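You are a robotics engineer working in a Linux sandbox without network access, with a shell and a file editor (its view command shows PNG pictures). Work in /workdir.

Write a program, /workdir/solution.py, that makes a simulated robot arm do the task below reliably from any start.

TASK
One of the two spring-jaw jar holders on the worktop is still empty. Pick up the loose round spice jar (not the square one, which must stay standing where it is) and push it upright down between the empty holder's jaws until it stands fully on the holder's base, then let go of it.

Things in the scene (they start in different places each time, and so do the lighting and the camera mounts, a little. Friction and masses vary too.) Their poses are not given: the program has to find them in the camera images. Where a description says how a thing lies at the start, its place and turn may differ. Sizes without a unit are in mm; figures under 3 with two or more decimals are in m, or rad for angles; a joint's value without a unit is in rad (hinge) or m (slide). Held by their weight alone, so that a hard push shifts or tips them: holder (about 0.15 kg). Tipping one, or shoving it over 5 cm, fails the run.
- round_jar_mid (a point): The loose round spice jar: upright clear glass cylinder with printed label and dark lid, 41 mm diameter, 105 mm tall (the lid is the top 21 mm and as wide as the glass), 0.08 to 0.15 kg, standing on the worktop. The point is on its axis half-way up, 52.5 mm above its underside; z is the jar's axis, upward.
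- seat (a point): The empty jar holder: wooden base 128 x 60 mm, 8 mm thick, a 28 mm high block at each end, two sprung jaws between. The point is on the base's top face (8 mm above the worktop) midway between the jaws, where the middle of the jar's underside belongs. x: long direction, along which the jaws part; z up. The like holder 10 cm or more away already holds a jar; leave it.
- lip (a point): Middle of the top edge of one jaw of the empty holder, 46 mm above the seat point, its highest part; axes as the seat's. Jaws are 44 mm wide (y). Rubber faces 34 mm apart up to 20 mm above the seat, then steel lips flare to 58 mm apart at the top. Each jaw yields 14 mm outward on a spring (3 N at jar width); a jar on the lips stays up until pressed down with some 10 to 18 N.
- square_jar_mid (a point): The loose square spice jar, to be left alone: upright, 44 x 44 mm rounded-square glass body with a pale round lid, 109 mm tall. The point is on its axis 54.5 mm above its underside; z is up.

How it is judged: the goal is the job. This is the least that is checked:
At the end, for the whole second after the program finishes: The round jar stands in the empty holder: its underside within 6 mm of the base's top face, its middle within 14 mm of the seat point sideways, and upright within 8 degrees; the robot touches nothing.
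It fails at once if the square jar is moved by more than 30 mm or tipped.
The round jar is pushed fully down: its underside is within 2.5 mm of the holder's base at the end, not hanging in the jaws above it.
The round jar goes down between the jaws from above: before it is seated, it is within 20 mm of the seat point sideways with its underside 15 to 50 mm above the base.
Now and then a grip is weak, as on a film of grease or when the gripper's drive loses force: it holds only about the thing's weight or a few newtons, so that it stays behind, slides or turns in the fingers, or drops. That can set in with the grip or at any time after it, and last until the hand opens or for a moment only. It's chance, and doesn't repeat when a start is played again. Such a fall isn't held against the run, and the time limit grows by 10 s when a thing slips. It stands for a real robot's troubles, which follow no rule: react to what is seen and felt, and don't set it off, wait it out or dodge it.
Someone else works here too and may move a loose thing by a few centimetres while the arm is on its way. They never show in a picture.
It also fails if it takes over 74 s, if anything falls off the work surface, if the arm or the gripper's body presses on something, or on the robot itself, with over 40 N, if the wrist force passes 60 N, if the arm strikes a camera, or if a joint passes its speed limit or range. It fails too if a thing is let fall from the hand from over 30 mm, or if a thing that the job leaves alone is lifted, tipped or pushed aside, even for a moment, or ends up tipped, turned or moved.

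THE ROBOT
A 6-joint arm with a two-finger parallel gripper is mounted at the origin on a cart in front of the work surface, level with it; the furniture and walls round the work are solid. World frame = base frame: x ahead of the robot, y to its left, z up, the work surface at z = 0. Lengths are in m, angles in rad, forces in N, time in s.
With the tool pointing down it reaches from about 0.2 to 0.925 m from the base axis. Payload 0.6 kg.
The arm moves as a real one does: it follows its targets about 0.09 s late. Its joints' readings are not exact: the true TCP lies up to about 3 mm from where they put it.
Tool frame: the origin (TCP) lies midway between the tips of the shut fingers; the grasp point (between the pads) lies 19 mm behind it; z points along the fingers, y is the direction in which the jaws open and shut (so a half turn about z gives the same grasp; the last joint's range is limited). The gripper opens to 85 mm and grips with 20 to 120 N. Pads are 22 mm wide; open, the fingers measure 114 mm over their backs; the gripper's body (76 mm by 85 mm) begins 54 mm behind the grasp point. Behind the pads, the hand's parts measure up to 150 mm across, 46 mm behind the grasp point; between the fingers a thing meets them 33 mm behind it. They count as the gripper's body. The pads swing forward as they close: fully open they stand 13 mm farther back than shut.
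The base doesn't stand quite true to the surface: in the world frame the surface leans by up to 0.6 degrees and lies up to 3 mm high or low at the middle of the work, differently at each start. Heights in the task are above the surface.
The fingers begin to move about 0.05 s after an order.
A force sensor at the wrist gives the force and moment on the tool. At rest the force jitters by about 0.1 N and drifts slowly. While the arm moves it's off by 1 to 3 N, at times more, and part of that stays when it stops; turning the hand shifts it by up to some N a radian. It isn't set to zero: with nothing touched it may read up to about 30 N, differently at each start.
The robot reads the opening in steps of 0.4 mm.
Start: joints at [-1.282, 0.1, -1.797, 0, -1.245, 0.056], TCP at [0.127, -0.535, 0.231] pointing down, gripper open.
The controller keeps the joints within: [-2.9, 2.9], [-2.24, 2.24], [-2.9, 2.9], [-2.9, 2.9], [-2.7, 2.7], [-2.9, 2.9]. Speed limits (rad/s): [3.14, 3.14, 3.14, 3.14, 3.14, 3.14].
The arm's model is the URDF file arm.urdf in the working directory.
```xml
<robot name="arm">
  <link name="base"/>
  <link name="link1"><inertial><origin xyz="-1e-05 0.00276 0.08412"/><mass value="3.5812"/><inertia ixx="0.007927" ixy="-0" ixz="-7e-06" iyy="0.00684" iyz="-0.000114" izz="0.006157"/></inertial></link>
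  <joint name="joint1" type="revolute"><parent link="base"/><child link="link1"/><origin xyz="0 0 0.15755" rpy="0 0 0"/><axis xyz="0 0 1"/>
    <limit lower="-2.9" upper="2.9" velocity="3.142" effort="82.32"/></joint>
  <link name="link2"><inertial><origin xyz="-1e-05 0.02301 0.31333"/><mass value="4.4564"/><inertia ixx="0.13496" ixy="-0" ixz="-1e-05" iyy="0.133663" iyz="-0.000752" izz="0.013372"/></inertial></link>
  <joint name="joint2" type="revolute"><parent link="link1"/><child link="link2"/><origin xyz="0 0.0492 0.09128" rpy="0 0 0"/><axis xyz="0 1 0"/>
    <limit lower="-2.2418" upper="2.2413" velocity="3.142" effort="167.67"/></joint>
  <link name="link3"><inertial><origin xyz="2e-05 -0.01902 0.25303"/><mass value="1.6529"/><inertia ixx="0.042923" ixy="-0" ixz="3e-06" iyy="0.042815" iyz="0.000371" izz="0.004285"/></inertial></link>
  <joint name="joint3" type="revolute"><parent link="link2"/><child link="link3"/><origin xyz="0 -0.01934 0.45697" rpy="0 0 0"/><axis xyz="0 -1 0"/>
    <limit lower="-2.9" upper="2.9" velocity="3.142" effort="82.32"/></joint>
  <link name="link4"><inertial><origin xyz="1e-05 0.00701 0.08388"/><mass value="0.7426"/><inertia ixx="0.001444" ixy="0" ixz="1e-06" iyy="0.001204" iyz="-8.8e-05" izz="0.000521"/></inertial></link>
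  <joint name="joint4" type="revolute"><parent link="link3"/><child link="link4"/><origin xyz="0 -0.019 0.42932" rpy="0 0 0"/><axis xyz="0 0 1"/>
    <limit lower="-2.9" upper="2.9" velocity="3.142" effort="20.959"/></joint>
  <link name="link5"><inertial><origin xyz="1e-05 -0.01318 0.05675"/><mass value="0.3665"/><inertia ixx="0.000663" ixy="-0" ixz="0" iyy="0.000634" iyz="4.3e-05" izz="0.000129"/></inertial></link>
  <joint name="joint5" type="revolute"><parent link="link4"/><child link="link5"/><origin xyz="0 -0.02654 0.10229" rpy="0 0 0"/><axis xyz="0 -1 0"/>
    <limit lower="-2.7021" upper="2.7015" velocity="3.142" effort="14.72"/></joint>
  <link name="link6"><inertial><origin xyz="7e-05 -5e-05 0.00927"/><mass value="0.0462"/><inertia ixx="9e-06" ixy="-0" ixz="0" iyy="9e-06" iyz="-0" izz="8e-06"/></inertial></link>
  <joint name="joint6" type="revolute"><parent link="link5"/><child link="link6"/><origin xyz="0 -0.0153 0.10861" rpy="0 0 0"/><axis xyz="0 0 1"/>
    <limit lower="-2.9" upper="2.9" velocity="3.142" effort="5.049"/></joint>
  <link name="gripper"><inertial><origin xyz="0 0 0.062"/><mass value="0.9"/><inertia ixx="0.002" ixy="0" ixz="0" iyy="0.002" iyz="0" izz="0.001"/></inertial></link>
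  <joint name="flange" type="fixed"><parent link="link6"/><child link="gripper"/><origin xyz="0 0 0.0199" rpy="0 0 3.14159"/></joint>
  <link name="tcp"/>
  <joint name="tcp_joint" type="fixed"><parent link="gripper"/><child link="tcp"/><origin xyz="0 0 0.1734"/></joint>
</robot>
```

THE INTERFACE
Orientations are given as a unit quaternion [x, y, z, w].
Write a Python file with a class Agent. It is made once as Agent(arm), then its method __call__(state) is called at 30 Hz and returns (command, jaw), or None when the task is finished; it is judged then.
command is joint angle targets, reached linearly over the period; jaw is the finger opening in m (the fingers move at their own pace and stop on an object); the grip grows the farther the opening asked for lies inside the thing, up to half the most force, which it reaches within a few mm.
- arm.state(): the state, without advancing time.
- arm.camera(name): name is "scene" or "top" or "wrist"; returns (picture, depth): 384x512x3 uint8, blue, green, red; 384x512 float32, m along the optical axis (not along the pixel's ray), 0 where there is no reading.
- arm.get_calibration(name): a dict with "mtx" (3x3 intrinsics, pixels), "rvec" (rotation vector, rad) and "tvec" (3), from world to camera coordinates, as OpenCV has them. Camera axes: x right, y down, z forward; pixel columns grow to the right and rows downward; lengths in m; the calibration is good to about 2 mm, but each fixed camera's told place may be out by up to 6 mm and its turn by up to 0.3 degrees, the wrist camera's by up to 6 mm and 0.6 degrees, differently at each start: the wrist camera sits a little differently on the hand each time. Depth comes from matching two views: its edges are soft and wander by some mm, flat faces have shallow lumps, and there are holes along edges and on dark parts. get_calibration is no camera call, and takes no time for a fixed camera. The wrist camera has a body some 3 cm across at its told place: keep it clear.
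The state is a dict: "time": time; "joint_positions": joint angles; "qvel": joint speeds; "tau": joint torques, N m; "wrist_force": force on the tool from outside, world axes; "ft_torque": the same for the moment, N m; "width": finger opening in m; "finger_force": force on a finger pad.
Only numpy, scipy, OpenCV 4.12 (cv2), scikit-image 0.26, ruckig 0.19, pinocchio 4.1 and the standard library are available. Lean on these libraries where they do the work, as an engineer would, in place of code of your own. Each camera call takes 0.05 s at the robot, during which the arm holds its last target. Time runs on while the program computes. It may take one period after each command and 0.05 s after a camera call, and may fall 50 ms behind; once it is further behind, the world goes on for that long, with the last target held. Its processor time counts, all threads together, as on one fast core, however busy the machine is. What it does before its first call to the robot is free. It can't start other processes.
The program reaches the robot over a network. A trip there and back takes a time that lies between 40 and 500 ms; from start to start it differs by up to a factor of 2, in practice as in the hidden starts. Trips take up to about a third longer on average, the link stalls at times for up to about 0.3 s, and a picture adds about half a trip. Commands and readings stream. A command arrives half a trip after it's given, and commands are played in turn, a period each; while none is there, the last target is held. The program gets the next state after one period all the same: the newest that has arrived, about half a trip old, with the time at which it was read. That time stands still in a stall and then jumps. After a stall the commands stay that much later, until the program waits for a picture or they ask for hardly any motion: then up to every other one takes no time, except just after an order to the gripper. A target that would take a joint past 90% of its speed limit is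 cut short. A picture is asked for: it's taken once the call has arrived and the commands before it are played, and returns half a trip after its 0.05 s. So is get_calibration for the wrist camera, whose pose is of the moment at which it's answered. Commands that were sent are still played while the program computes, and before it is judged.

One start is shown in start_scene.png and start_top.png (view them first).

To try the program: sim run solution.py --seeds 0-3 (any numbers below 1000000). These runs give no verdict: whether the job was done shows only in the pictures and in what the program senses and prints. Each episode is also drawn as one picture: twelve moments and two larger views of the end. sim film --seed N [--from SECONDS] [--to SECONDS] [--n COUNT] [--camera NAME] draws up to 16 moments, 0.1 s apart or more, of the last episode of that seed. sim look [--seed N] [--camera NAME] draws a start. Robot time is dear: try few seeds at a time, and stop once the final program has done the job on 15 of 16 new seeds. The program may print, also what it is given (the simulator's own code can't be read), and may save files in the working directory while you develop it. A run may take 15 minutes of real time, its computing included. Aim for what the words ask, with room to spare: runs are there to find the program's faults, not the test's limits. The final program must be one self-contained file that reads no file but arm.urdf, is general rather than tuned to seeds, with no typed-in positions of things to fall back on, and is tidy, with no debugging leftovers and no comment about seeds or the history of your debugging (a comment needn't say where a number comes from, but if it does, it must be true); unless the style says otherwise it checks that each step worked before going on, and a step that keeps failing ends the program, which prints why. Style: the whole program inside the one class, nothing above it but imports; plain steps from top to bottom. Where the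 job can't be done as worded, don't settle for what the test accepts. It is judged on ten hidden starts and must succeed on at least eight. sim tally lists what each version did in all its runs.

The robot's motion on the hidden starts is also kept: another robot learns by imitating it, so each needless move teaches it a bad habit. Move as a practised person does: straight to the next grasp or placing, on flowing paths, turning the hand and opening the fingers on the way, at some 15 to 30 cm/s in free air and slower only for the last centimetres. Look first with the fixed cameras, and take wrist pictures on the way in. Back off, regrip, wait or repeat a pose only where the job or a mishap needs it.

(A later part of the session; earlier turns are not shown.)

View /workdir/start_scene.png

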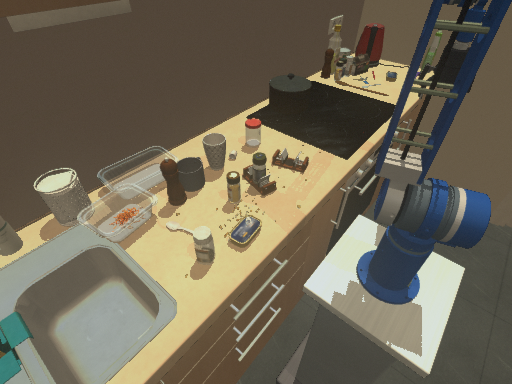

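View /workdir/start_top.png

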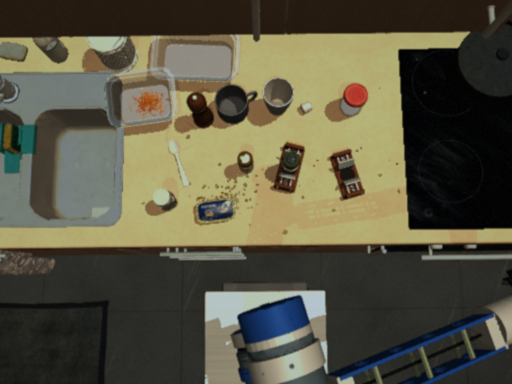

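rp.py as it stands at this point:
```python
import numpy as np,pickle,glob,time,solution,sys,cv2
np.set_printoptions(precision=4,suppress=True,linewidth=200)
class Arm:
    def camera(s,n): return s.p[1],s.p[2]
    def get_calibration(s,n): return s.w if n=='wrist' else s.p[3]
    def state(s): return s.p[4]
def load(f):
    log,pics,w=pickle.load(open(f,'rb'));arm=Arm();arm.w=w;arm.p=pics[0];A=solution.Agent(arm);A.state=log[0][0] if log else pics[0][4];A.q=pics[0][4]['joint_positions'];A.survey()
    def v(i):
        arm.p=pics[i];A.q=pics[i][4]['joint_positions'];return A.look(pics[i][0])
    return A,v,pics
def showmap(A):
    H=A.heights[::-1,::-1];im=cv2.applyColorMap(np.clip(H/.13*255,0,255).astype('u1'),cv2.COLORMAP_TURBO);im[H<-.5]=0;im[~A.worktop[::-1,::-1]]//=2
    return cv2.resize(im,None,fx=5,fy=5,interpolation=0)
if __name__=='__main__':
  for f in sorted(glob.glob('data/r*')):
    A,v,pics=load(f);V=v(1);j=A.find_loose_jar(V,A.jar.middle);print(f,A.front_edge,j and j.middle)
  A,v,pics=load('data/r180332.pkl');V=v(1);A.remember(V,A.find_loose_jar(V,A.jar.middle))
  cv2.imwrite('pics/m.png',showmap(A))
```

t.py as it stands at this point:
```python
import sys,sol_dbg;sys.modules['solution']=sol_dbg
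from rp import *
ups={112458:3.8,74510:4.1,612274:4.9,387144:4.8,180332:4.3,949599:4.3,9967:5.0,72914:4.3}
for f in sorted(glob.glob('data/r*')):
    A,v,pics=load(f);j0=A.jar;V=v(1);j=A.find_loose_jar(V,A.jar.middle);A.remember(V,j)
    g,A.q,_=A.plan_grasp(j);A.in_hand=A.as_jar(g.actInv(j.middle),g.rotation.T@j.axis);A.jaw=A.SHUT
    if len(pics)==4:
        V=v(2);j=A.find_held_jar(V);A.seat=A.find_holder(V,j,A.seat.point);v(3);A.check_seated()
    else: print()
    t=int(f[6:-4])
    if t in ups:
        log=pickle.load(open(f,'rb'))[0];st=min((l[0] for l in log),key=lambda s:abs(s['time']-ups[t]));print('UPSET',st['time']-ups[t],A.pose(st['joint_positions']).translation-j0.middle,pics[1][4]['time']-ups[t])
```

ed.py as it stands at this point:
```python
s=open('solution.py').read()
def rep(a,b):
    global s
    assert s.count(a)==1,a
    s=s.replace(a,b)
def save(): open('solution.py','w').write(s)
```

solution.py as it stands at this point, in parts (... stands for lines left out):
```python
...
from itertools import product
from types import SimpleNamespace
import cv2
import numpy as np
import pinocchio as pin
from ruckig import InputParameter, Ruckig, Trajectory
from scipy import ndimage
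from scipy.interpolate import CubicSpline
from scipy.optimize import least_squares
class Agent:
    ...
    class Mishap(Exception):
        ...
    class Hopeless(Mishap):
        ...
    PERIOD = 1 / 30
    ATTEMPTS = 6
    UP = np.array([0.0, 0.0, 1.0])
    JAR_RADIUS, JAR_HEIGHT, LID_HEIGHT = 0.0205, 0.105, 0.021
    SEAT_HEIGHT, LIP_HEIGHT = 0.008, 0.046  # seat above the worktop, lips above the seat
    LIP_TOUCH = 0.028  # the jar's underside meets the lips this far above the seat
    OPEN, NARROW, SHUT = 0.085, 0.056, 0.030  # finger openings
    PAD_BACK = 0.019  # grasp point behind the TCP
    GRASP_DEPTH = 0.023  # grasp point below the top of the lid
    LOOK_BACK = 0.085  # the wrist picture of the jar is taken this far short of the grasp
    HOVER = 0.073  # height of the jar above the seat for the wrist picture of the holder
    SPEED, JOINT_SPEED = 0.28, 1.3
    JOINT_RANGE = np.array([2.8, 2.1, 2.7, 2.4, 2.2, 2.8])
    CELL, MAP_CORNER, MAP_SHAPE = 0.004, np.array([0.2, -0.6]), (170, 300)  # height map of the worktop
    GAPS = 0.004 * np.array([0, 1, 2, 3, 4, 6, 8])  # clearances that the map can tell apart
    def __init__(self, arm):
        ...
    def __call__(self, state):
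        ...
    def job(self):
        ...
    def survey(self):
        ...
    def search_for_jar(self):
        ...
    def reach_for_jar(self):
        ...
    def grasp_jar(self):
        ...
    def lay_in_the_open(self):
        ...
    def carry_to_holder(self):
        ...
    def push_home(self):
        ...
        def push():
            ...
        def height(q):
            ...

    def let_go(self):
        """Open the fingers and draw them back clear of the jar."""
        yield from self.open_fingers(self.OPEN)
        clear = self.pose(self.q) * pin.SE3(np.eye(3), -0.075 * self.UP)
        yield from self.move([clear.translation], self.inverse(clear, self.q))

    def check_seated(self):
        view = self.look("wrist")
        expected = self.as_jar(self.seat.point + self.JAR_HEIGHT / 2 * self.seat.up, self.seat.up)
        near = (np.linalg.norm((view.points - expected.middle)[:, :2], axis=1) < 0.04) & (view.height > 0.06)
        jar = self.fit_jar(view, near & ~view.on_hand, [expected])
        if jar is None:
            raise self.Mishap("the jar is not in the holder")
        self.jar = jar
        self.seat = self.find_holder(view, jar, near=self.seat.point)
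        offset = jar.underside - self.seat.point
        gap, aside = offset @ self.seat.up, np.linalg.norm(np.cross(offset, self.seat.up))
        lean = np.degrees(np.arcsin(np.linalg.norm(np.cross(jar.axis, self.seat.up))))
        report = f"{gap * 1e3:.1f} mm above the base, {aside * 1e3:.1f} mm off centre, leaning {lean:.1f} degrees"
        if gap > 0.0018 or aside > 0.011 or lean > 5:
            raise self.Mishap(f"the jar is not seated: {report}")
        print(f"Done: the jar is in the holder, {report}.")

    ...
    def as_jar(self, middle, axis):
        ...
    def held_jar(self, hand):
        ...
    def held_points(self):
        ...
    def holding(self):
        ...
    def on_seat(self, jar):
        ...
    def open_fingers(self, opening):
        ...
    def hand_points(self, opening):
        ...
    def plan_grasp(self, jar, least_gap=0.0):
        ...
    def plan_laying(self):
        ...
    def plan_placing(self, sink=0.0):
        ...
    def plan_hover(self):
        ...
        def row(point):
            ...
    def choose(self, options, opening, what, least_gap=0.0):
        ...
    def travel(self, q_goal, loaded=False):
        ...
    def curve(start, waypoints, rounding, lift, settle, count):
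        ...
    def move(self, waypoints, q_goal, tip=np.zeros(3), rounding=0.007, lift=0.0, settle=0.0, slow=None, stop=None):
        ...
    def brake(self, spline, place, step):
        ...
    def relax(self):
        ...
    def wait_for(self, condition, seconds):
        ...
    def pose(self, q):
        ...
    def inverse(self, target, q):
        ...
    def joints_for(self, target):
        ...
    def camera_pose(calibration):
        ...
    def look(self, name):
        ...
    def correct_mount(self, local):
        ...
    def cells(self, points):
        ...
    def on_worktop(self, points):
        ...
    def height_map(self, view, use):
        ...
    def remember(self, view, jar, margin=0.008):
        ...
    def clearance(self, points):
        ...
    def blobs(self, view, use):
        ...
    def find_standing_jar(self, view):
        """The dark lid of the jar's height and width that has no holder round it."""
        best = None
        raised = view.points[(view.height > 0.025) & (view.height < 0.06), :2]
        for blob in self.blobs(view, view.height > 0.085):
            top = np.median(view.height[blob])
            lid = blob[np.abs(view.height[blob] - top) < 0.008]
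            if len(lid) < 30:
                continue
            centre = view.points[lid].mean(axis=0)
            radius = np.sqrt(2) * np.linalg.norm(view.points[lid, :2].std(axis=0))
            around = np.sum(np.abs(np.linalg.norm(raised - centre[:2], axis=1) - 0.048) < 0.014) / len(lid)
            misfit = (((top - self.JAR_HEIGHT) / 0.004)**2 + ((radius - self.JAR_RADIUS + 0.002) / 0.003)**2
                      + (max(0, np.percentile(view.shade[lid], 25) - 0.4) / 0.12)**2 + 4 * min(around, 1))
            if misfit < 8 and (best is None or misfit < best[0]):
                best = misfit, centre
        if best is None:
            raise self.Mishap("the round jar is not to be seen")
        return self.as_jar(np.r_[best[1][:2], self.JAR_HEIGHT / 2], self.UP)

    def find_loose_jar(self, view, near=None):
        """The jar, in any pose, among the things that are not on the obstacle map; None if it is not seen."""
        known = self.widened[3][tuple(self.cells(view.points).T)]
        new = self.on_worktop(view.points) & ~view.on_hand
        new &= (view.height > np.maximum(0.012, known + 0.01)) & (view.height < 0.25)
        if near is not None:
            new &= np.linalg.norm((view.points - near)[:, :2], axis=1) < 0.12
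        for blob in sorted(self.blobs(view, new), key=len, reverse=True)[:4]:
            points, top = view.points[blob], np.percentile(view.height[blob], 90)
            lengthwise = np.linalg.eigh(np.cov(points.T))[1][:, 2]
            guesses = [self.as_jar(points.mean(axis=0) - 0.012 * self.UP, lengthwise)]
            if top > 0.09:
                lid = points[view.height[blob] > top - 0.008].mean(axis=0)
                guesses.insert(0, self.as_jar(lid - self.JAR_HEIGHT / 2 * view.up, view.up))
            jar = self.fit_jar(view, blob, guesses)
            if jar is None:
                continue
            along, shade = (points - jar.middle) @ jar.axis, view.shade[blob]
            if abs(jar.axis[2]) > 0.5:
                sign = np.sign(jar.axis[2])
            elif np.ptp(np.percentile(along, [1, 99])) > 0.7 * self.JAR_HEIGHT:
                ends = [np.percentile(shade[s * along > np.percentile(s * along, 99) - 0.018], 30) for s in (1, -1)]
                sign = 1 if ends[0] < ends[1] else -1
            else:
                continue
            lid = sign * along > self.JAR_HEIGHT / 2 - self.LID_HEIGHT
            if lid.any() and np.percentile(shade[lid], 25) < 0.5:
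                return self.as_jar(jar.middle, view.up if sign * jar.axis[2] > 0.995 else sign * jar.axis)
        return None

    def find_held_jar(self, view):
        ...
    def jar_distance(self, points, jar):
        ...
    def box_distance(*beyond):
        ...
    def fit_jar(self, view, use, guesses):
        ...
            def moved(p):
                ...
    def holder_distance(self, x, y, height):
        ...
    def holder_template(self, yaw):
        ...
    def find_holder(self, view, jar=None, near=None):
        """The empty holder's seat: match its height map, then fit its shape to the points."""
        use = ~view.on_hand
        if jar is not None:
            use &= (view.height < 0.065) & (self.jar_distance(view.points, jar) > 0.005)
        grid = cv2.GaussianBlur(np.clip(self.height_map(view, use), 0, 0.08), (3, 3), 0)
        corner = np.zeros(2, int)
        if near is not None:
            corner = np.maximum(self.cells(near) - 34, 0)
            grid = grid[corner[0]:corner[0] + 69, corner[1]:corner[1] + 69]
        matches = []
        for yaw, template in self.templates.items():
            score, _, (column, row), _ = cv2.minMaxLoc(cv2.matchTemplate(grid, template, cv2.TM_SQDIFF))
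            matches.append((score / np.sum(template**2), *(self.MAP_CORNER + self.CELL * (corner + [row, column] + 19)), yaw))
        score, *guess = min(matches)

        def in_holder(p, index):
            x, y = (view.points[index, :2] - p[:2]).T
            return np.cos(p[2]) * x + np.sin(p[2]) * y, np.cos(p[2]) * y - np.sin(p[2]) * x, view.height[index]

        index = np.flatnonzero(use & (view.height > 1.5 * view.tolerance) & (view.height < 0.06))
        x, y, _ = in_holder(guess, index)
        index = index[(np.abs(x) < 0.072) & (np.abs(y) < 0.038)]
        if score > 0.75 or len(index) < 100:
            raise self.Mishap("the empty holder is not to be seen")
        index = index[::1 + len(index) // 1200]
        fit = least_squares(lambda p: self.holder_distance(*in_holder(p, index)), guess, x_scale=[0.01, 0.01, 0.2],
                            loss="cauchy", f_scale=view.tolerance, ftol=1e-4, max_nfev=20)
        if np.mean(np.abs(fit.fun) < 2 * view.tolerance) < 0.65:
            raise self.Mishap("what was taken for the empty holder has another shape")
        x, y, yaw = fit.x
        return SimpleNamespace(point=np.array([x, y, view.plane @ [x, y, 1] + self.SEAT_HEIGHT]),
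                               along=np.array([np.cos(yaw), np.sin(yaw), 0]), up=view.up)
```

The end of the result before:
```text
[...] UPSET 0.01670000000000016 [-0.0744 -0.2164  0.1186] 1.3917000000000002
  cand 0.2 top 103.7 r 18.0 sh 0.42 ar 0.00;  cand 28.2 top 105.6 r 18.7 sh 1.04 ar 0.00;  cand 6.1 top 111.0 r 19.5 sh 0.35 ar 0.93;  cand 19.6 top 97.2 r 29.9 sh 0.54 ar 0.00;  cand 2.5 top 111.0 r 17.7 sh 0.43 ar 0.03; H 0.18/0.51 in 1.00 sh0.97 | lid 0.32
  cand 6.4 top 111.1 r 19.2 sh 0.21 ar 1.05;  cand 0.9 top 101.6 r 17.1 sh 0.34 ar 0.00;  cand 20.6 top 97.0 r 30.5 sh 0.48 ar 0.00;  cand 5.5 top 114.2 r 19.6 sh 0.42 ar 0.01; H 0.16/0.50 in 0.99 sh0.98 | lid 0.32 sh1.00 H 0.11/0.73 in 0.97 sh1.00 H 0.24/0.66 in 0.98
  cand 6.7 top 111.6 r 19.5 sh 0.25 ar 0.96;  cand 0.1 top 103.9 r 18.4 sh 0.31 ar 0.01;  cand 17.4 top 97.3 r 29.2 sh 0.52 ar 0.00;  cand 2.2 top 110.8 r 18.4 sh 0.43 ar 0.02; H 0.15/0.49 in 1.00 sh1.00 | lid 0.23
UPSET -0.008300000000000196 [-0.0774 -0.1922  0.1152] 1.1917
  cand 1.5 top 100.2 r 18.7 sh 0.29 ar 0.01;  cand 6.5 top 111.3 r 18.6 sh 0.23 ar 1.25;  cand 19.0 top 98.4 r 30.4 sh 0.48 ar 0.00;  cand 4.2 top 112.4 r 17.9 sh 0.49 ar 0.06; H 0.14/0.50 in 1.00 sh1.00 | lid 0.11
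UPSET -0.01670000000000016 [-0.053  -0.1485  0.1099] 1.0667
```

```bash
cd /workdir; cat > t.py <<'E'
from rp import *
for f in sorted(glob.glob('data/r*'))[:9]:
    A,v,pics=load(f);view=v(0);print(f)
    for blob in A.blobs(view, view.height > 0.085):
        top = np.median(view.height[blob]);lid = blob[np.abs(view.height[blob] - top) < 0.008]
        if len(lid)<30 or not .095<top<.12: continue
        P=view.points[lid];print('  ',P.mean(0),len(lid),len(blob),np.sqrt(np.linalg.eigvalsh(np.cov(P[:,:2].T)))*2e3, '%.1f'%(np.percentile(view.height[blob],95)*1e3))
E
python3 t.py
```

```text
data/r104777.pkl
   [0.3695 0.2314 0.1036] 176 199 [16.9817 20.7224] 107.5
   [ 0.3907 -0.229   0.1094] 222 260 [20.0387 22.0383] 117.6
   [0.4456 0.1055 0.1077] 191 227 [19.1623 20.5325] 112.6
   [ 0.6295 -0.1967  0.0965] 422 444 [30.1325 31.0196] 101.6
   [ 0.6699 -0.0421  0.1025] 170 269 [46.041 60.078] 110.1
   [0.8056 0.5748 0.1147] 63 162 [ 4.7135 23.2601] 122.4
data/r112458.pkl
   [0.4152 0.1068 0.1053] 154 170 [17.2315 19.3625] 107.6
   [0.4172 0.2679 0.1108] 185 229 [18.1056 21.4779] 111.7
   [ 0.5154 -0.1307  0.1125] 191 242 [18.9792 22.4006] 116.9
   [ 0.6479 -0.1976  0.0986] 400 426 [28.7161 32.2068] 103.0
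   [ 0.671  -0.042   0.1016] 180 277 [48.1541 58.5799] 110.3
   [0.8118 0.5735 0.1193] 85 200 [ 6.7494 23.0031] 144.3
data/r180332.pkl
   [0.4057 0.2754 0.1079] 154 180 [17.1813 18.181 ] 107.4
   [ 0.4313 -0.2201  0.1159] 215 265 [20.3938 20.8604] 116.5
   [0.4479 0.1242 0.1121] 179 210 [18.7545 19.5751] 112.4
   [ 0.6447 -0.2212  0.1014] 385 412 [28.5084 29.9138] 103.2
   [ 0.6685 -0.0387  0.1041] 195 309 [47.8379 58.6323] 110.3
   [0.8071 0.5731 0.1139] 65 182 [ 5.521  22.6893] 134.2
data/r273163.pkl
   [ 0.4104 -0.0782  0.1084] 220 258 [20.1022 22.6109] 117.8
   [0.4177 0.0853 0.1039] 204 243 [19.6489 20.918 ] 111.6
   [0.4311 0.2153 0.1008] 156 184 [16.1956 19.6353] 108.6
   [ 0.6629 -0.0351  0.0949] 201 296 [46.2353 57.9606] 109.6
   [ 0.6561 -0.2064  0.0914] 388 413 [28.4001 31.0941] 103.3
   [0.8043 0.5778 0.0995] 67 164 [ 5.7249 20.1151] 137.0
data/r387144.pkl
   [0.3603 0.2508 0.1017] 137 162 [15.7314 17.9853] 107.0
   [ 0.4554 -0.0633  0.1103] 211 240 [20.4971 21.8708] 116.2
   [0.4664 0.1074 0.1067] 191 232 [19.4883 21.1484] 112.0
   [ 0.616  -0.1996  0.096 ] 393 413 [28.384  31.7268] 101.6
   [ 0.6787 -0.0377  0.0972] 178 278 [47.3747 57.7094] 109.9
   [0.816  0.5744 0.1099] 85 229 [ 8.7796 22.6825] 137.4
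data/r405787.pkl
   [ 0.4182 -0.232   0.1216] 178 210 [18.3434 20.6721] 117.9
   [0.4378 0.2641 0.115 ] 205 242 [18.3719 23.6642] 110.9
   [0.4386 0.0914 0.1119] 155 179 [17.2784 19.2454] 108.2
   [ 0.609  -0.2007  0.1064] 399 427 [29.6924 30.6743] 102.9
   [ 0.6735 -0.0356  0.108 ] 179 274 [44.2571 61.3368] 110.4
   [0.8093 0.5753 0.1069] 50 123 [ 4.7067 19.5442] 124.7
data/r408816.pkl
   [0.4131 0.07   0.1052] 173 192 [18.5835 19.7721] 109.1
   [0.4238 0.2715 0.1097] 199 233 [19.052 21.952] 110.9
   [ 0.4496 -0.0514  0.1106] 188 221 [18.2716 21.9169] 115.9
   [ 0.6432 -0.2304  0.0934] 374 393 [28.6792 31.0065] 101.6
   [ 0.6652 -0.0395  0.0991] 200 293 [46.9327 56.8905] 110.9
   [0.8063 0.5728 0.1109] 54 153 [ 5.3242 22.4493] 131.9
data/r443629.pkl
   [0.4081 0.2812 0.106 ] 166 199 [17.39   20.9108] 110.7
   [ 0.4328 -0.0272  0.1123] 183 228 [18.7078 21.4502] 118.4
   [0.4561 0.1212 0.1068] 151 179 [16.9343 19.2708] 110.5
   [ 0.6365 -0.2203  0.0973] 381 416 [29.559  30.3958] 102.5
   [ 0.6689 -0.0336  0.1013] 195 288 [44.0727 60.9654] 109.7
   [0.8066 0.5768 0.115 ] 62 175 [ 5.3275 21.1908] 129.6
data/r529994.pkl
   [ 0.4156 -0.242   0.1123] 178 218 [17.7913 21.6908] 116.2
   [0.4192 0.0172 0.1062] 181 216 [18.7121 21.0202] 111.4
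   [0.4173 0.1981 0.1038] 145 170 [16.1845 19.5925] 109.1
   [ 0.6653 -0.0364  0.1014] 193 274 [45.6518 58.2762] 110.1
   [ 0.6668 -0.1907  0.1007] 357 389 [27.6899 31.6297] 102.5
   [0.8053 0.5748 0.1106] 63 163 [ 7.2411 21.2882] 128.3
```

```bash
cd /workdir; python3 - <<'E'
from ed import *
rep('''            if len(lid) < 30:
''','''            if len(lid) < max(30, 0.6 * len(blob)):
''')
rep('''            radius = np.sqrt(2) * np.linalg.norm(view.points[lid, :2].std(axis=0))
''','''            radii = 2 * np.sqrt(np.linalg.eigvalsh(np.cov(view.points[lid, :2].T)))
''')
rep('''(((top - self.JAR_HEIGHT) / 0.004)**2 + ((radius - self.JAR_RADIUS + 0.002) / 0.003)**2
                      + (max(0, np.percentile(view.shade[lid], 25) - 0.4) / 0.12)**2 + 4 * min(around, 1))
            if misfit < 8''','''(((top - self.JAR_HEIGHT) / 0.004)**2 + np.sum(((radii - 0.9 * self.JAR_RADIUS) / 0.004)**2)
                      + (max(0, np.percentile(view.shade[lid], 25) - 0.4) / 0.12)**2 + 10 * min(around, 1))
            if misfit < 8''')
rep('''"""The dark lid of the jar's height and width that has no holder round it."""''','''"""The flat, round, dark lid of the jar's height and width that has no holder round it."""''')
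rep("np.percentile(shade[lid], 25) < 0.5","np.percentile(shade[lid], 15) < 0.55")
rep("score > 0.75","score > 0.65")
rep('''            matches.append((score / np.sum(template**2), *(self.MAP_CORNER + self.CELL * (corner + [row, column] + 19)), yaw))
''','''            centre = self.MAP_CORNER + self.CELL * (corner + [row, column] + len(template) // 2)
            matches.append((score / np.sum(template**2), *centre, yaw))
''')
rep('''    def check_seated(self):
''','''    def check_seated(self):
        """Measure how the jar stands in the holder."""
''')
save()
s=open('solution.py').read()
s=s.replace("            if misfit < 8 and","            if misfit<30: print('%.1f'%misfit,end=' ')\n            if misfit < 8 and")
open('sol_dbg.py','w').write(s)
E
cat > t.py <<'E'
import sys,sol_dbg;sys.modules['solution']=sol_dbg
from rp import *
for f in sorted(glob.glob('data/r*')):
    A,v,pics=load(f);j=A.find_loose_jar(v(1),A.jar.middle);print(j.middle)
E
python3 t.py; sed -n 1,420p solution.py
```

```text
0.9 14.0 23.1 [0.3683 0.2336 0.0566]
0.6 27.2 12.7 22.1 [0.4289 0.0982 0.0534]
0.7 12.0 18.8 [0.385  0.2489 0.0547]
12.7 0.8 20.0 [0.4351 0.2104 0.0527]
0.9 11.9 22.0 [0.3328 0.2398 0.0526]
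13.2 0.5 21.2 [0.4344 0.0854 0.0554]
0.4 11.0 21.6 [0.4145 0.0709 0.055 ]
0.6 12.9 20.2 [0.4055 0.2771 0.0547]
12.9 0.5 20.7 [0.4194 0.1971 0.0538]
13.2 28.5 0.8 21.2 [0.4389 0.1498 0.0567]
0.8 13.7 21.5 [0.3827 0.3041 0.0523]
24.8 12.5 0.5 25.1 [0.4298 0.1797 0.0529]
29.0 11.2 0.6 24.0 [0.5091 0.1158 0.0561]
1.0 14.0 25.6 [0.351  0.2997 0.0554]
12.2 29.6 0.4 23.3 [0.4943 0.0815 0.0558]
14.2 1.0 21.5 [0.4541 0.0714 0.0551]
13.1 0.5 20.4 [0.3926 0.2948 0.0527]
0.7 13.2 18.7 [0.3742 0.2631 0.0515]
0.4 28.2 11.8 21.8 [0.4174 0.0965 0.0511]
12.6 1.4 23.2 [0.4624 0.0824 0.0509]
12.7 0.2 19.3 [0.4771 0.2829 0.0552]
1.9 12.5 21.6 [0.4624 0.333  0.0564]
"""Pick up the loose round spice jar and push it down into the empty spring-jaw holder."""
from itertools import product
from types import SimpleNamespace

import cv2
import numpy as np
import pinocchio as pin
from ruckig import InputParameter, Ruckig, Trajectory
from scipy import ndimage
from scipy.interpolate import CubicSpline
from scipy.optimize import least_squares


class Agent:
    """The job is a generator that yields once per control period. Units: m, rad, N, s."""

    class Mishap(Exception):
        """A step did not work; the text says why."""

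    class Hopeless(Mishap):
        """Trying again would not help."""

    PERIOD = 1 / 30
    ATTEMPTS = 6
    UP = np.array([0.0, 0.0, 1.0])

    JAR_RADIUS, JAR_HEIGHT, LID_HEIGHT = 0.0205, 0.105, 0.021
    SEAT_HEIGHT, LIP_HEIGHT = 0.008, 0.046  # seat above the worktop, lips above the seat
    LIP_TOUCH = 0.028  # the jar's underside meets the lips this far above the seat

    OPEN, NARROW, SHUT = 0.085, 0.056, 0.030  # finger openings
    PAD_BACK = 0.019  # grasp point behind the TCP
    GRASP_DEPTH = 0.023  # grasp point below the top of the lid
    LOOK_BACK = 0.085  # the wrist picture of the jar is taken this far short of the grasp
    HOVER = 0.073  # height of the jar above the seat for the wrist picture of the holder
    SPEED, JOINT_SPEED = 0.28, 1.3
    JOINT_RANGE = np.array([2.8, 2.1, 2.7, 2.4, 2.2, 2.8])

    CELL, MAP_CORNER, MAP_SHAPE = 0.004, np.array([0.2, -0.6]), (170, 300)  # height map of the worktop
    GAPS = 0.004 * np.array([0, 1, 2, 3, 4, 6, 8])  # clearances that the map can tell apart

    def __init__(self, arm):
        self.arm = arm
        self.model = pin.buildModelFromUrdf("arm.urdf")
        self.data = self.model.createData()
        self.tcp = self.model.getFrameId("tcp")
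        self.templates = {yaw: self.holder_template(yaw) for yaw in np.radians(np.arange(-90, 90, 10))}
        self.heights = np.full(self.MAP_SHAPE, -1, np.float32)
        self.mount_checked = False
        self.jaw = self.OPEN
        self.steps = self.job()

    def __call__(self, state):
        self.state = state
        try:
            next(self.steps)
        except StopIteration:
            return None
        return self.q, self.jaw

    # ------------------------------------------------------------------ the job

    def job(self):
        self.q = np.array(self.state["joint_positions"])
        self.jar = self.seat = None
        for _ in range(self.ATTEMPTS):
            try:
                if self.seat is None:
                    self.survey()
                if not self.holding():
                    if self.jar is None:
                        yield from self.search_for_jar()
                    yield from self.reach_for_jar()
                    yield from self.grasp_jar()
                if abs(self.in_hand.axis[2]) < 0.3:
                    yield from self.lay_in_the_open()
                    yield from self.reach_for_jar()
                    yield from self.grasp_jar()
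                yield from self.carry_to_holder()
                yield from self.push_home()
                yield from self.let_go()
                self.check_seated()
                return
            except self.Mishap as mishap:
                trouble = mishap
                if isinstance(mishap, self.Hopeless):
                    break
                print(f"{self.state['time']:.1f} s: {mishap}.")
        print(f"Giving up: {trouble}.")

    def survey(self):
        """Find the jar and the empty holder from above, and map everything else as obstacles."""
        calibration = self.arm.get_calibration("wrist")
        self.mount = self.pose(self.q).actInv(self.camera_pose(calibration))
        self.wrist_matrix = calibration["mtx"]
        view = self.look("top")
        self.jar = self.find_standing_jar(view)
        self.seat = self.find_holder(view)
        self.front_edge = np.percentile(view.points[np.abs(view.height) < 0.005, 0], 1)
        self.worktop = ndimage.binary_closing(self.height_map(view, ~view.on_hand) > -1, iterations=4)
        self.remember(view, self.jar, margin=0.022)

    def search_for_jar(self):
        """After a slip: rise and look where the jar has gone; if the arm hides it, swing aside."""
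        self.jaw = self.OPEN
        for swing in (0.0, -0.45):
            hand = self.pose(self.q)
            if swing or hand.translation[2] < 0.17:
                hand.translation[2] = max(0.18, hand.translation[2])
                aside = pin.SE3(pin.exp3(swing * self.UP), np.zeros(3)) * hand
                yield from self.move([aside.translation], self.inverse(aside, self.q))
            for camera in ("scene", "wrist", "top"):
                self.jar = self.find_loose_jar(self.look(camera))
                if self.jar is not None:
                    return
        raise self.Hopeless("the jar is nowhere to be seen on the worktop")

    def reach_for_jar(self):
        """Bring the open hand close to the jar and measure the jar from there."""
        for _ in range(4):
            expected, self.jar = self.jar, None
            grasp, q, self.jaw = self.plan_grasp(expected, least_gap=-0.06)  # the close look may find more room
            look_pose = grasp * pin.SE3(np.eye(3), -self.LOOK_BACK * self.UP)
            yield from self.travel(self.inverse(look_pose, q))
            view = self.look("wrist")
            self.jar = self.find_loose_jar(view, near=expected.middle)
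            if self.jar is None:
                raise self.Mishap("the jar is not where it was seen")
            self.remember(view, self.jar)
            leeway = 0.07 if self.jar.axis[2] > 0.99 else 0.012  # a fallen jar may still be rolling
            if self.jar.axis @ expected.axis > 0.95 and np.linalg.norm(self.jar.middle - expected.middle) < leeway:
                return
        raise self.Mishap("the jar does not come to rest")

    def grasp_jar(self):
        """Go in along the fingers and close them round the jar."""
        jar, self.jar = self.jar, None
        grasp, q, self.jaw = self.plan_grasp(jar)
        if np.linalg.norm(pin.log3(self.pose(self.q).rotation.T @ grasp.rotation)) > 0.6:
            yield from self.travel(self.inverse(grasp * pin.SE3(np.eye(3), -self.LOOK_BACK * self.UP), q))
        entry, rest = grasp.act(-0.055 * self.UP), self.state["wrist_force"]
        blocked = yield from self.move([entry, grasp.translation], q, settle=0.05, slow=(0.01, 0.06),
                                       stop=lambda: np.linalg.norm(self.state["wrist_force"] - rest) > 12)
        if blocked:
            yield from self.relax()
            raise self.Mishap("the fingers met something on the way to the jar")
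        self.in_hand = self.as_jar(grasp.actInv(jar.middle), grasp.rotation.T @ jar.axis)
        for _ in range(3):
            self.jaw = self.SHUT
            yield from self.wait_for(lambda: self.state["finger_force"] > 50 or self.state["width"] < 0.034, 1.8)
            if not self.holding():
                raise self.Mishap("the fingers closed on nothing")
            if self.state["finger_force"] > 50:
                return
            print("The grip feels weak: gripping again.")
            yield from self.open_fingers(self.NARROW)
        raise self.Mishap("the grip stays weak")

    def lay_in_the_open(self):
        """A jar held crosswise cannot be pushed home: lay it where the hand can get at its lid end."""
        place, q = self.plan_laying()
        yield from self.travel(self.inverse(pin.SE3(place.rotation, place.translation + 0.025 * self.UP), q), True)
        yield from self.move([place.translation], q, slow=(0.005, 0.03))
        yield from self.open_fingers(self.NARROW)
        raised = pin.SE3(place.rotation, place.translation + 0.07 * self.UP)
        yield from self.move([raised.translation], self.inverse(raised, q))
        self.jar = self.held_jar(place)

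    def carry_to_holder(self):
        """Carry the jar to just short of the seat; there, measure jar and holder in one picture."""
        if not self.on_seat(self.held_jar(self.pose(self.q))):
            yield from self.travel(self.plan_hover(), loaded=True)
        view = self.look("wrist")
        jar = self.find_held_jar(view)
        self.in_hand = self.as_jar(view.hand.actInv(jar.middle), view.hand.rotation.T @ jar.axis)
        self.seat = self.find_holder(view, jar, near=self.seat.point)
        self.remember(view, jar, margin=0.02)
        if np.linalg.norm((jar.underside - self.seat.point)[:2]) > 0.06:
            place, q = self.plan_placing()
            above = pin.SE3(place.rotation, place.translation + self.HOVER * self.UP)
            yield from self.travel(self.inverse(above, q), loaded=True)

    def push_home(self):
        """Push the jar down between the jaws until the base pushes back."""
        seat, up, rest = self.seat.point, self.seat.up, self.state["wrist_force"]

        def push():
            return (self.state["wrist_force"] - rest) @ up

        def height(q):
            return (self.pose(q).act(self.in_hand.underside) - seat) @ up

        _, q = self.plan_placing(sink=0.0025)
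        entry = seat + up * min(self.LIP_HEIGHT + 0.012, height(self.q))
        stopped = yield from self.move([entry, seat - 0.0025 * up], q, tip=self.in_hand.underside,
                                       settle=self.LIP_HEIGHT, slow=(self.LIP_TOUCH - 0.006, 0.02),
                                       stop=lambda: push() > 25 or not self.holding())
        # The readings come late, so the target stays within 3 mm of them: that bounds the force.
        # A weakly held jar slides up until the hand itself pushes it, hence the extra depth.
        below_pads = (self.in_hand.underside + self.PAD_BACK * self.UP) @ -self.in_hand.axis
        deepest = self.JAR_HEIGHT - self.GRASP_DEPTH - below_pads - 0.014
        deadline = self.state["time"] + 8
        while not stopped and self.holding() and self.state["time"] < deadline:
            reached = height(self.state["joint_positions"])
            if (push() > 14 and reached < 0.003) or reached < deepest:
                break
            step = np.clip(height(self.q) - (reached - 0.003), 0, 0.008 * self.PERIOD)
            target = self.pose(self.q)
            self.q = self.inverse(pin.SE3(target.rotation, target.translation - step * up), self.q)
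            yield
        if stopped:
            yield from self.relax()
        if not self.holding():
            raise self.Mishap("the jar slipped out of the fingers over the holder")
        if height(self.q) > self.LIP_TOUCH + 0.005:
            raise self.Mishap("the jar was blocked above the jaws")

    def let_go(self):
        """Open the fingers and draw them back clear of the jar."""
        yield from self.open_fingers(self.OPEN)
        clear = self.pose(self.q) * pin.SE3(np.eye(3), -0.075 * self.UP)
        yield from self.move([clear.translation], self.inverse(clear, self.q))

    def check_seated(self):
        """Measure how the jar stands in the holder."""
        view = self.look("wrist")
        expected = self.as_jar(self.seat.point + self.JAR_HEIGHT / 2 * self.seat.up, self.seat.up)
        near = (np.linalg.norm((view.points - expected.middle)[:, :2], axis=1) < 0.04) & (view.height > 0.06)
        jar = self.fit_jar(view, near & ~view.on_hand, [expected])
        if jar is None:
            raise self.Mishap("the jar is not in the holder")
        self.jar = jar
        self.seat = self.find_holder(view, jar, near=self.seat.point)
        offset = jar.underside - self.seat.point
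        gap, aside = offset @ self.seat.up, np.linalg.norm(np.cross(offset, self.seat.up))
        lean = np.degrees(np.arcsin(np.linalg.norm(np.cross(jar.axis, self.seat.up))))
        report = f"{gap * 1e3:.1f} mm above the base, {aside * 1e3:.1f} mm off centre, leaning {lean:.1f} degrees"
        if gap > 0.0018 or aside > 0.011 or lean > 5:
            raise self.Mishap(f"the jar is not seated: {report}")
        print(f"Done: the jar is in the holder, {report}.")

    # ------------------------------------------------------------------ the jar and the hand

    def as_jar(self, middle, axis):
        half = self.JAR_HEIGHT / 2 * axis
        return SimpleNamespace(middle=middle, axis=axis, underside=middle - half, top=middle + half)

    def held_jar(self, hand):
        return self.as_jar(hand.act(self.in_hand.middle), hand.rotation @ self.in_hand.axis)

    def held_points(self):
        """Rings of points round the held jar, in the tool frame."""
        axis = np.linspace(self.in_hand.underside, self.in_hand.top, 5)
        side = self.JAR_RADIUS * pin.Quaternion.FromTwoVectors(self.UP, self.in_hand.axis).matrix()
        return np.vstack([axis + side @ [np.cos(angle), np.sin(angle), 0] for angle in np.arange(8) * np.pi / 4])

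    def holding(self):
        return self.jaw == self.SHUT and self.state["width"] > 0.035

    def on_seat(self, jar):
        """Whether the jar already stands between the lips."""
        offset = jar.underside - self.seat.point
        return np.linalg.norm(offset[:2]) < 0.018 and offset[2] < self.LIP_HEIGHT - 0.01 and jar.axis[2] > 0.9

    def open_fingers(self, opening):
        self.jaw = opening
        yield from self.wait_for(lambda: self.state["width"] > 0.049, 2.0)
        if self.state["width"] <= 0.049:
            raise self.Mishap("the fingers do not open")

    def hand_points(self, opening):
        """Points filling the fingers' sweep, knuckles, body, wrist and camera, in the tool frame."""
        back = opening / 2 + 0.015
        camera = self.mount.translation
        boxes = [((-0.011, 0.021, -0.050), (0.011, back, -0.003), 0.016),  # corner, corner, point spacing
                 ((-0.011, -back, -0.050), (0.011, -0.021, -0.003), 0.016),
                 ((-0.020, -back - 0.018, -0.105), (0.020, back + 0.018, -0.062), 0.025),
                 ((-0.043, -0.048, -0.175), (0.043, 0.048, -0.070), 0.03),
                 ((-0.055, -0.055, -0.330), (0.055, 0.055, -0.200), 0.04),
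                 (camera - 0.025, camera + 0.025, 0.03)]
        return np.array([point for low, high, spacing in boxes for point in product(
            *(np.linspace(a, b, int((b - a) / spacing) + 2) for a, b in zip(low, high)))])

    # ------------------------------------------------------------------ planning

    def plan_grasp(self, jar, least_gap=0.0):
        """Choose the grasp: on the lid end, along the jar's axis if it stands and slanted if it has
        fallen; crosswise anywhere along it only if the lid end is hemmed in."""
        standing = jar.axis[2] > 0.97
        opening = self.OPEN if standing else self.NARROW
        across = self.seat.along if standing else np.cross(jar.axis, self.UP)
        front = np.cross(across, -jar.axis)
        front /= np.linalg.norm(front)
        frame = np.column_stack([front, np.cross(-jar.axis, front), -jar.axis])
        holds = [(0, self.GRASP_DEPTH)]
        if not standing:
            holds += product(np.radians([30, -30, 45, -45, 60, -60]), [self.GRASP_DEPTH])
            holds += product(np.radians([90, -90]), np.linspace(0.012, 0.093, 22))
        options = []
        for spin, (slant, depth) in product(np.radians(np.arange(0, 360, 15)), holds):
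            rotation = frame @ pin.rpy.rpyToMatrix(0, slant, spin)
            tilt = np.arccos(min(1, -rotation[2, 2]))
            if tilt < 1.1 and abs(rotation[2, 1]) < 0.25:
                position = jar.top - depth * jar.axis + (self.PAD_BACK - 0.008 * np.sin(slant)**2) * rotation[:, 2]
                cost = 1.5 * abs(np.sin(spin)) + 3 * slant**2 + 3 * tilt**2 + 20 * abs(depth - self.JAR_HEIGHT / 2)
                options.append((pin.SE3(rotation, position), cost))
        return *self.choose(options, opening, "the jar", least_gap), opening

    def plan_laying(self):
        """Choose the hand's pose with the jar lying on a bare spot, and a free lane beyond its lid."""
        hand = self.pose(self.q)
        jar = self.held_jar(hand)
        level = pin.Quaternion.FromTwoVectors(jar.axis, jar.axis * [1, 1, 0]).matrix() @ hand.rotation
        height = self.plane @ [*jar.middle[:2], 1] + self.JAR_RADIUS + 0.002
        spots = np.array(list(product(self.front_edge + np.arange(0.11, 0.28, 0.02),
                                      jar.middle[1] + np.arange(-0.24, 0.25, 0.02), [height])))
        spots = spots[self.on_worktop(spots)]
        options = []
        for spin in np.radians(np.arange(0, 360, 30)):
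            rotation = pin.exp3(spin * self.UP) @ level
            axis = rotation @ self.in_hand.axis
            lane = np.array([along * axis + aside * np.cross(self.UP, axis) + (max(0, along - 0.08) - 0.015) * self.UP
                             for along in np.arange(-0.055, 0.21, 0.02) for aside in (-0.04, 0, 0.04)])
            gaps = self.clearance(spots[:, None] + lane).min(axis=1)
            costs = 6 * np.linalg.norm(spots - jar.middle, axis=1) + 200 * np.maximum(0, 0.016 - gaps)
            position = spots[costs.argmin()] - rotation @ self.in_hand.middle
            options.append((pin.SE3(rotation, position), costs.min() + max(0, axis[0])))
        return self.choose(options, self.NARROW, "any bare spot")

    def plan_placing(self, sink=0.0):
        """Choose the hand's pose with the jar on the seat, preferably with the fingers in line with the jaws."""
        now, up = self.pose(self.q).rotation, self.seat.up
        upright = pin.Quaternion.FromTwoVectors(now @ self.in_hand.axis, up).matrix() @ now
        in_line = np.arctan2(np.cross(upright[:, 1], self.seat.along) @ up, upright[:, 1] @ self.seat.along)
        options = []
        for spin in np.radians(np.arange(0, 360, 15)):
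            rotation = pin.exp3((in_line + spin) * up) @ upright
            position = self.seat.point - sink * up - rotation @ self.in_hand.underside
            options.append((pin.SE3(rotation, position), 1.5 * abs(np.sin(spin))))
        return self.choose(options, self.OPEN, "the holder")

    def plan_hover(self):
        """Joints for the nearest free place short of the seat where jar and fingers do not hide the holder."""
        place, q = self.plan_placing()
        ahead = place.rotation[:, 0] * [1, 1, 0]
        ahead /= np.linalg.norm(ahead)
        jar = self.held_points()
        body = np.vstack([jar, self.hand_points(self.jaw)])

        def row(point):
            _, down, forward = self.mount.actInv(point)
            return down / forward

        jar_row, finger_row = min(map(row, jar)), row(np.array([0.011, 0, 0]))
        best = None
        for short, rise in product(np.arange(0.025, 0.22, 0.015), (0, 0.035, 0.07)):
            hover = pin.SE3(place.rotation, place.translation + (self.HOVER + rise) * self.UP - short * ahead)
            hidden = max(0, row(hover.actInv(self.seat.point)) - jar_row,
                         row(hover.actInv(self.seat.point - 0.03 * ahead + 0.03 * self.UP)) - finger_row)
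            gap = self.clearance(body @ hover.rotation.T + hover.translation).min()
            cost = short + rise + 2 * hidden + 20 * max(0, 0.012 - gap)
            if best is None or cost < best[0]:
                best = cost, hover
        return self.inverse(best[1], q)

    def choose(self, options, opening, what, least_gap=0.0):
        """Of (pose, cost) options, the pose and its joints that need little turning and leave room
        for the hand, its way in and the wrist camera's line of sight."""
        hand, now, best = self.hand_points(opening), self.pose(self.q).rotation, None
        sight = np.linspace(self.mount.translation - self.LOOK_BACK * self.UP, -self.PAD_BACK * self.UP, 16)[:-2]
        hand = np.vstack([hand - back * self.UP for back in (0, self.LOOK_BACK / 2, self.LOOK_BACK)] + [sight])
        for pose, cost in sorted(options, key=lambda option: option[1]):
            if best is not None and cost >= best[0]:
                break
            gap = self.clearance(hand @ pose.rotation.T + pose.translation).min()
            q = self.joints_for(pose) if gap >= least_gap else None
            if q is not None:
                turning = np.linalg.norm(pin.log3(now.T @ pose.rotation)) + 0.5 * np.linalg.norm(q - self.q)
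                cost += 250 * max(0, 0.012 - gap) + 0.4 * turning
                if best is None or cost < best[0]:
                    best = cost, pose, q
        if best is None:
            raise self.Mishap(f"there is no room for the hand at {what}")
        return best[1:]

    def travel(self, q_goal, loaded=False):
        """Go to q_goal on the shortest low arc that keeps the hand and its load clear of things,
        and the load well inside the worktop's edge."""
        start, goal = self.pose(self.q).translation, self.pose(q_goal).translation
        body = np.vstack([self.hand_points(self.jaw), self.held_points()]) if loaded else self.hand_points(self.jaw)
        turned = np.array([body @ self.pose(q).rotation.T for q in np.linspace(self.q, q_goal, 21)])
        lift = 0.05 if loaded else 0.0
        first = start + max(lift, goal[2] - start[2]) * self.UP
        sideways = np.cross(self.UP, goal - start)
        sideways /= np.linalg.norm(sideways) + 0.02
        phase = -np.cos(np.linspace(0, np.pi, 21))[:, None]
        line = first + (phase + 1) / 2 * (goal - first)
        best = None
        for rise, bow in product((0, 0.02, 0.05, 0.08, 0.11), (0, 0.025, -0.025, 0.05, -0.05, 0.08, -0.08)):
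            way = line + rise * np.sqrt(1 - phase**4) * self.UP + bow * (1 - np.abs(phase)**3) * sideways
            path, gone, turn = self.curve(start, way, 0.016, lift, 0.0, 30)
            cost = gone[-1] + 1.5 * rise + 0.3 * abs(bow)
            if loaded:
                cost += 10 * max(0, min(self.front_edge + 0.07, start[0], goal[0]) - path[:, 0].min())
            if best is not None and cost >= best[0]:
                continue
            points = turned[np.rint(20 * turn).astype(int)] + path[:, None]
            gap = np.minimum(self.clearance(points), points[..., 2]).min(axis=1)
            wanted = np.minimum(self.GAPS[-1], np.minimum(gap[0] + 0.3 * gone, gap[-1] + 0.3 * gone[::-1]))
            cost += 30 * max(0, (wanted - gap).max() - 0.004)
            if best is None or cost < best[0]:
                best = cost, way
        dropped = yield from self.move(best[1], q_goal, rounding=0.016, lift=lift,
                                       stop=lambda: loaded and not self.holding())
        if dropped:
            yield from self.brake(*dropped)
            raise self.Mishap("the jar slipped out of the fingers")

    @staticmethod
    def curve(start, waypoints, rounding, lift, settle, count):
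```

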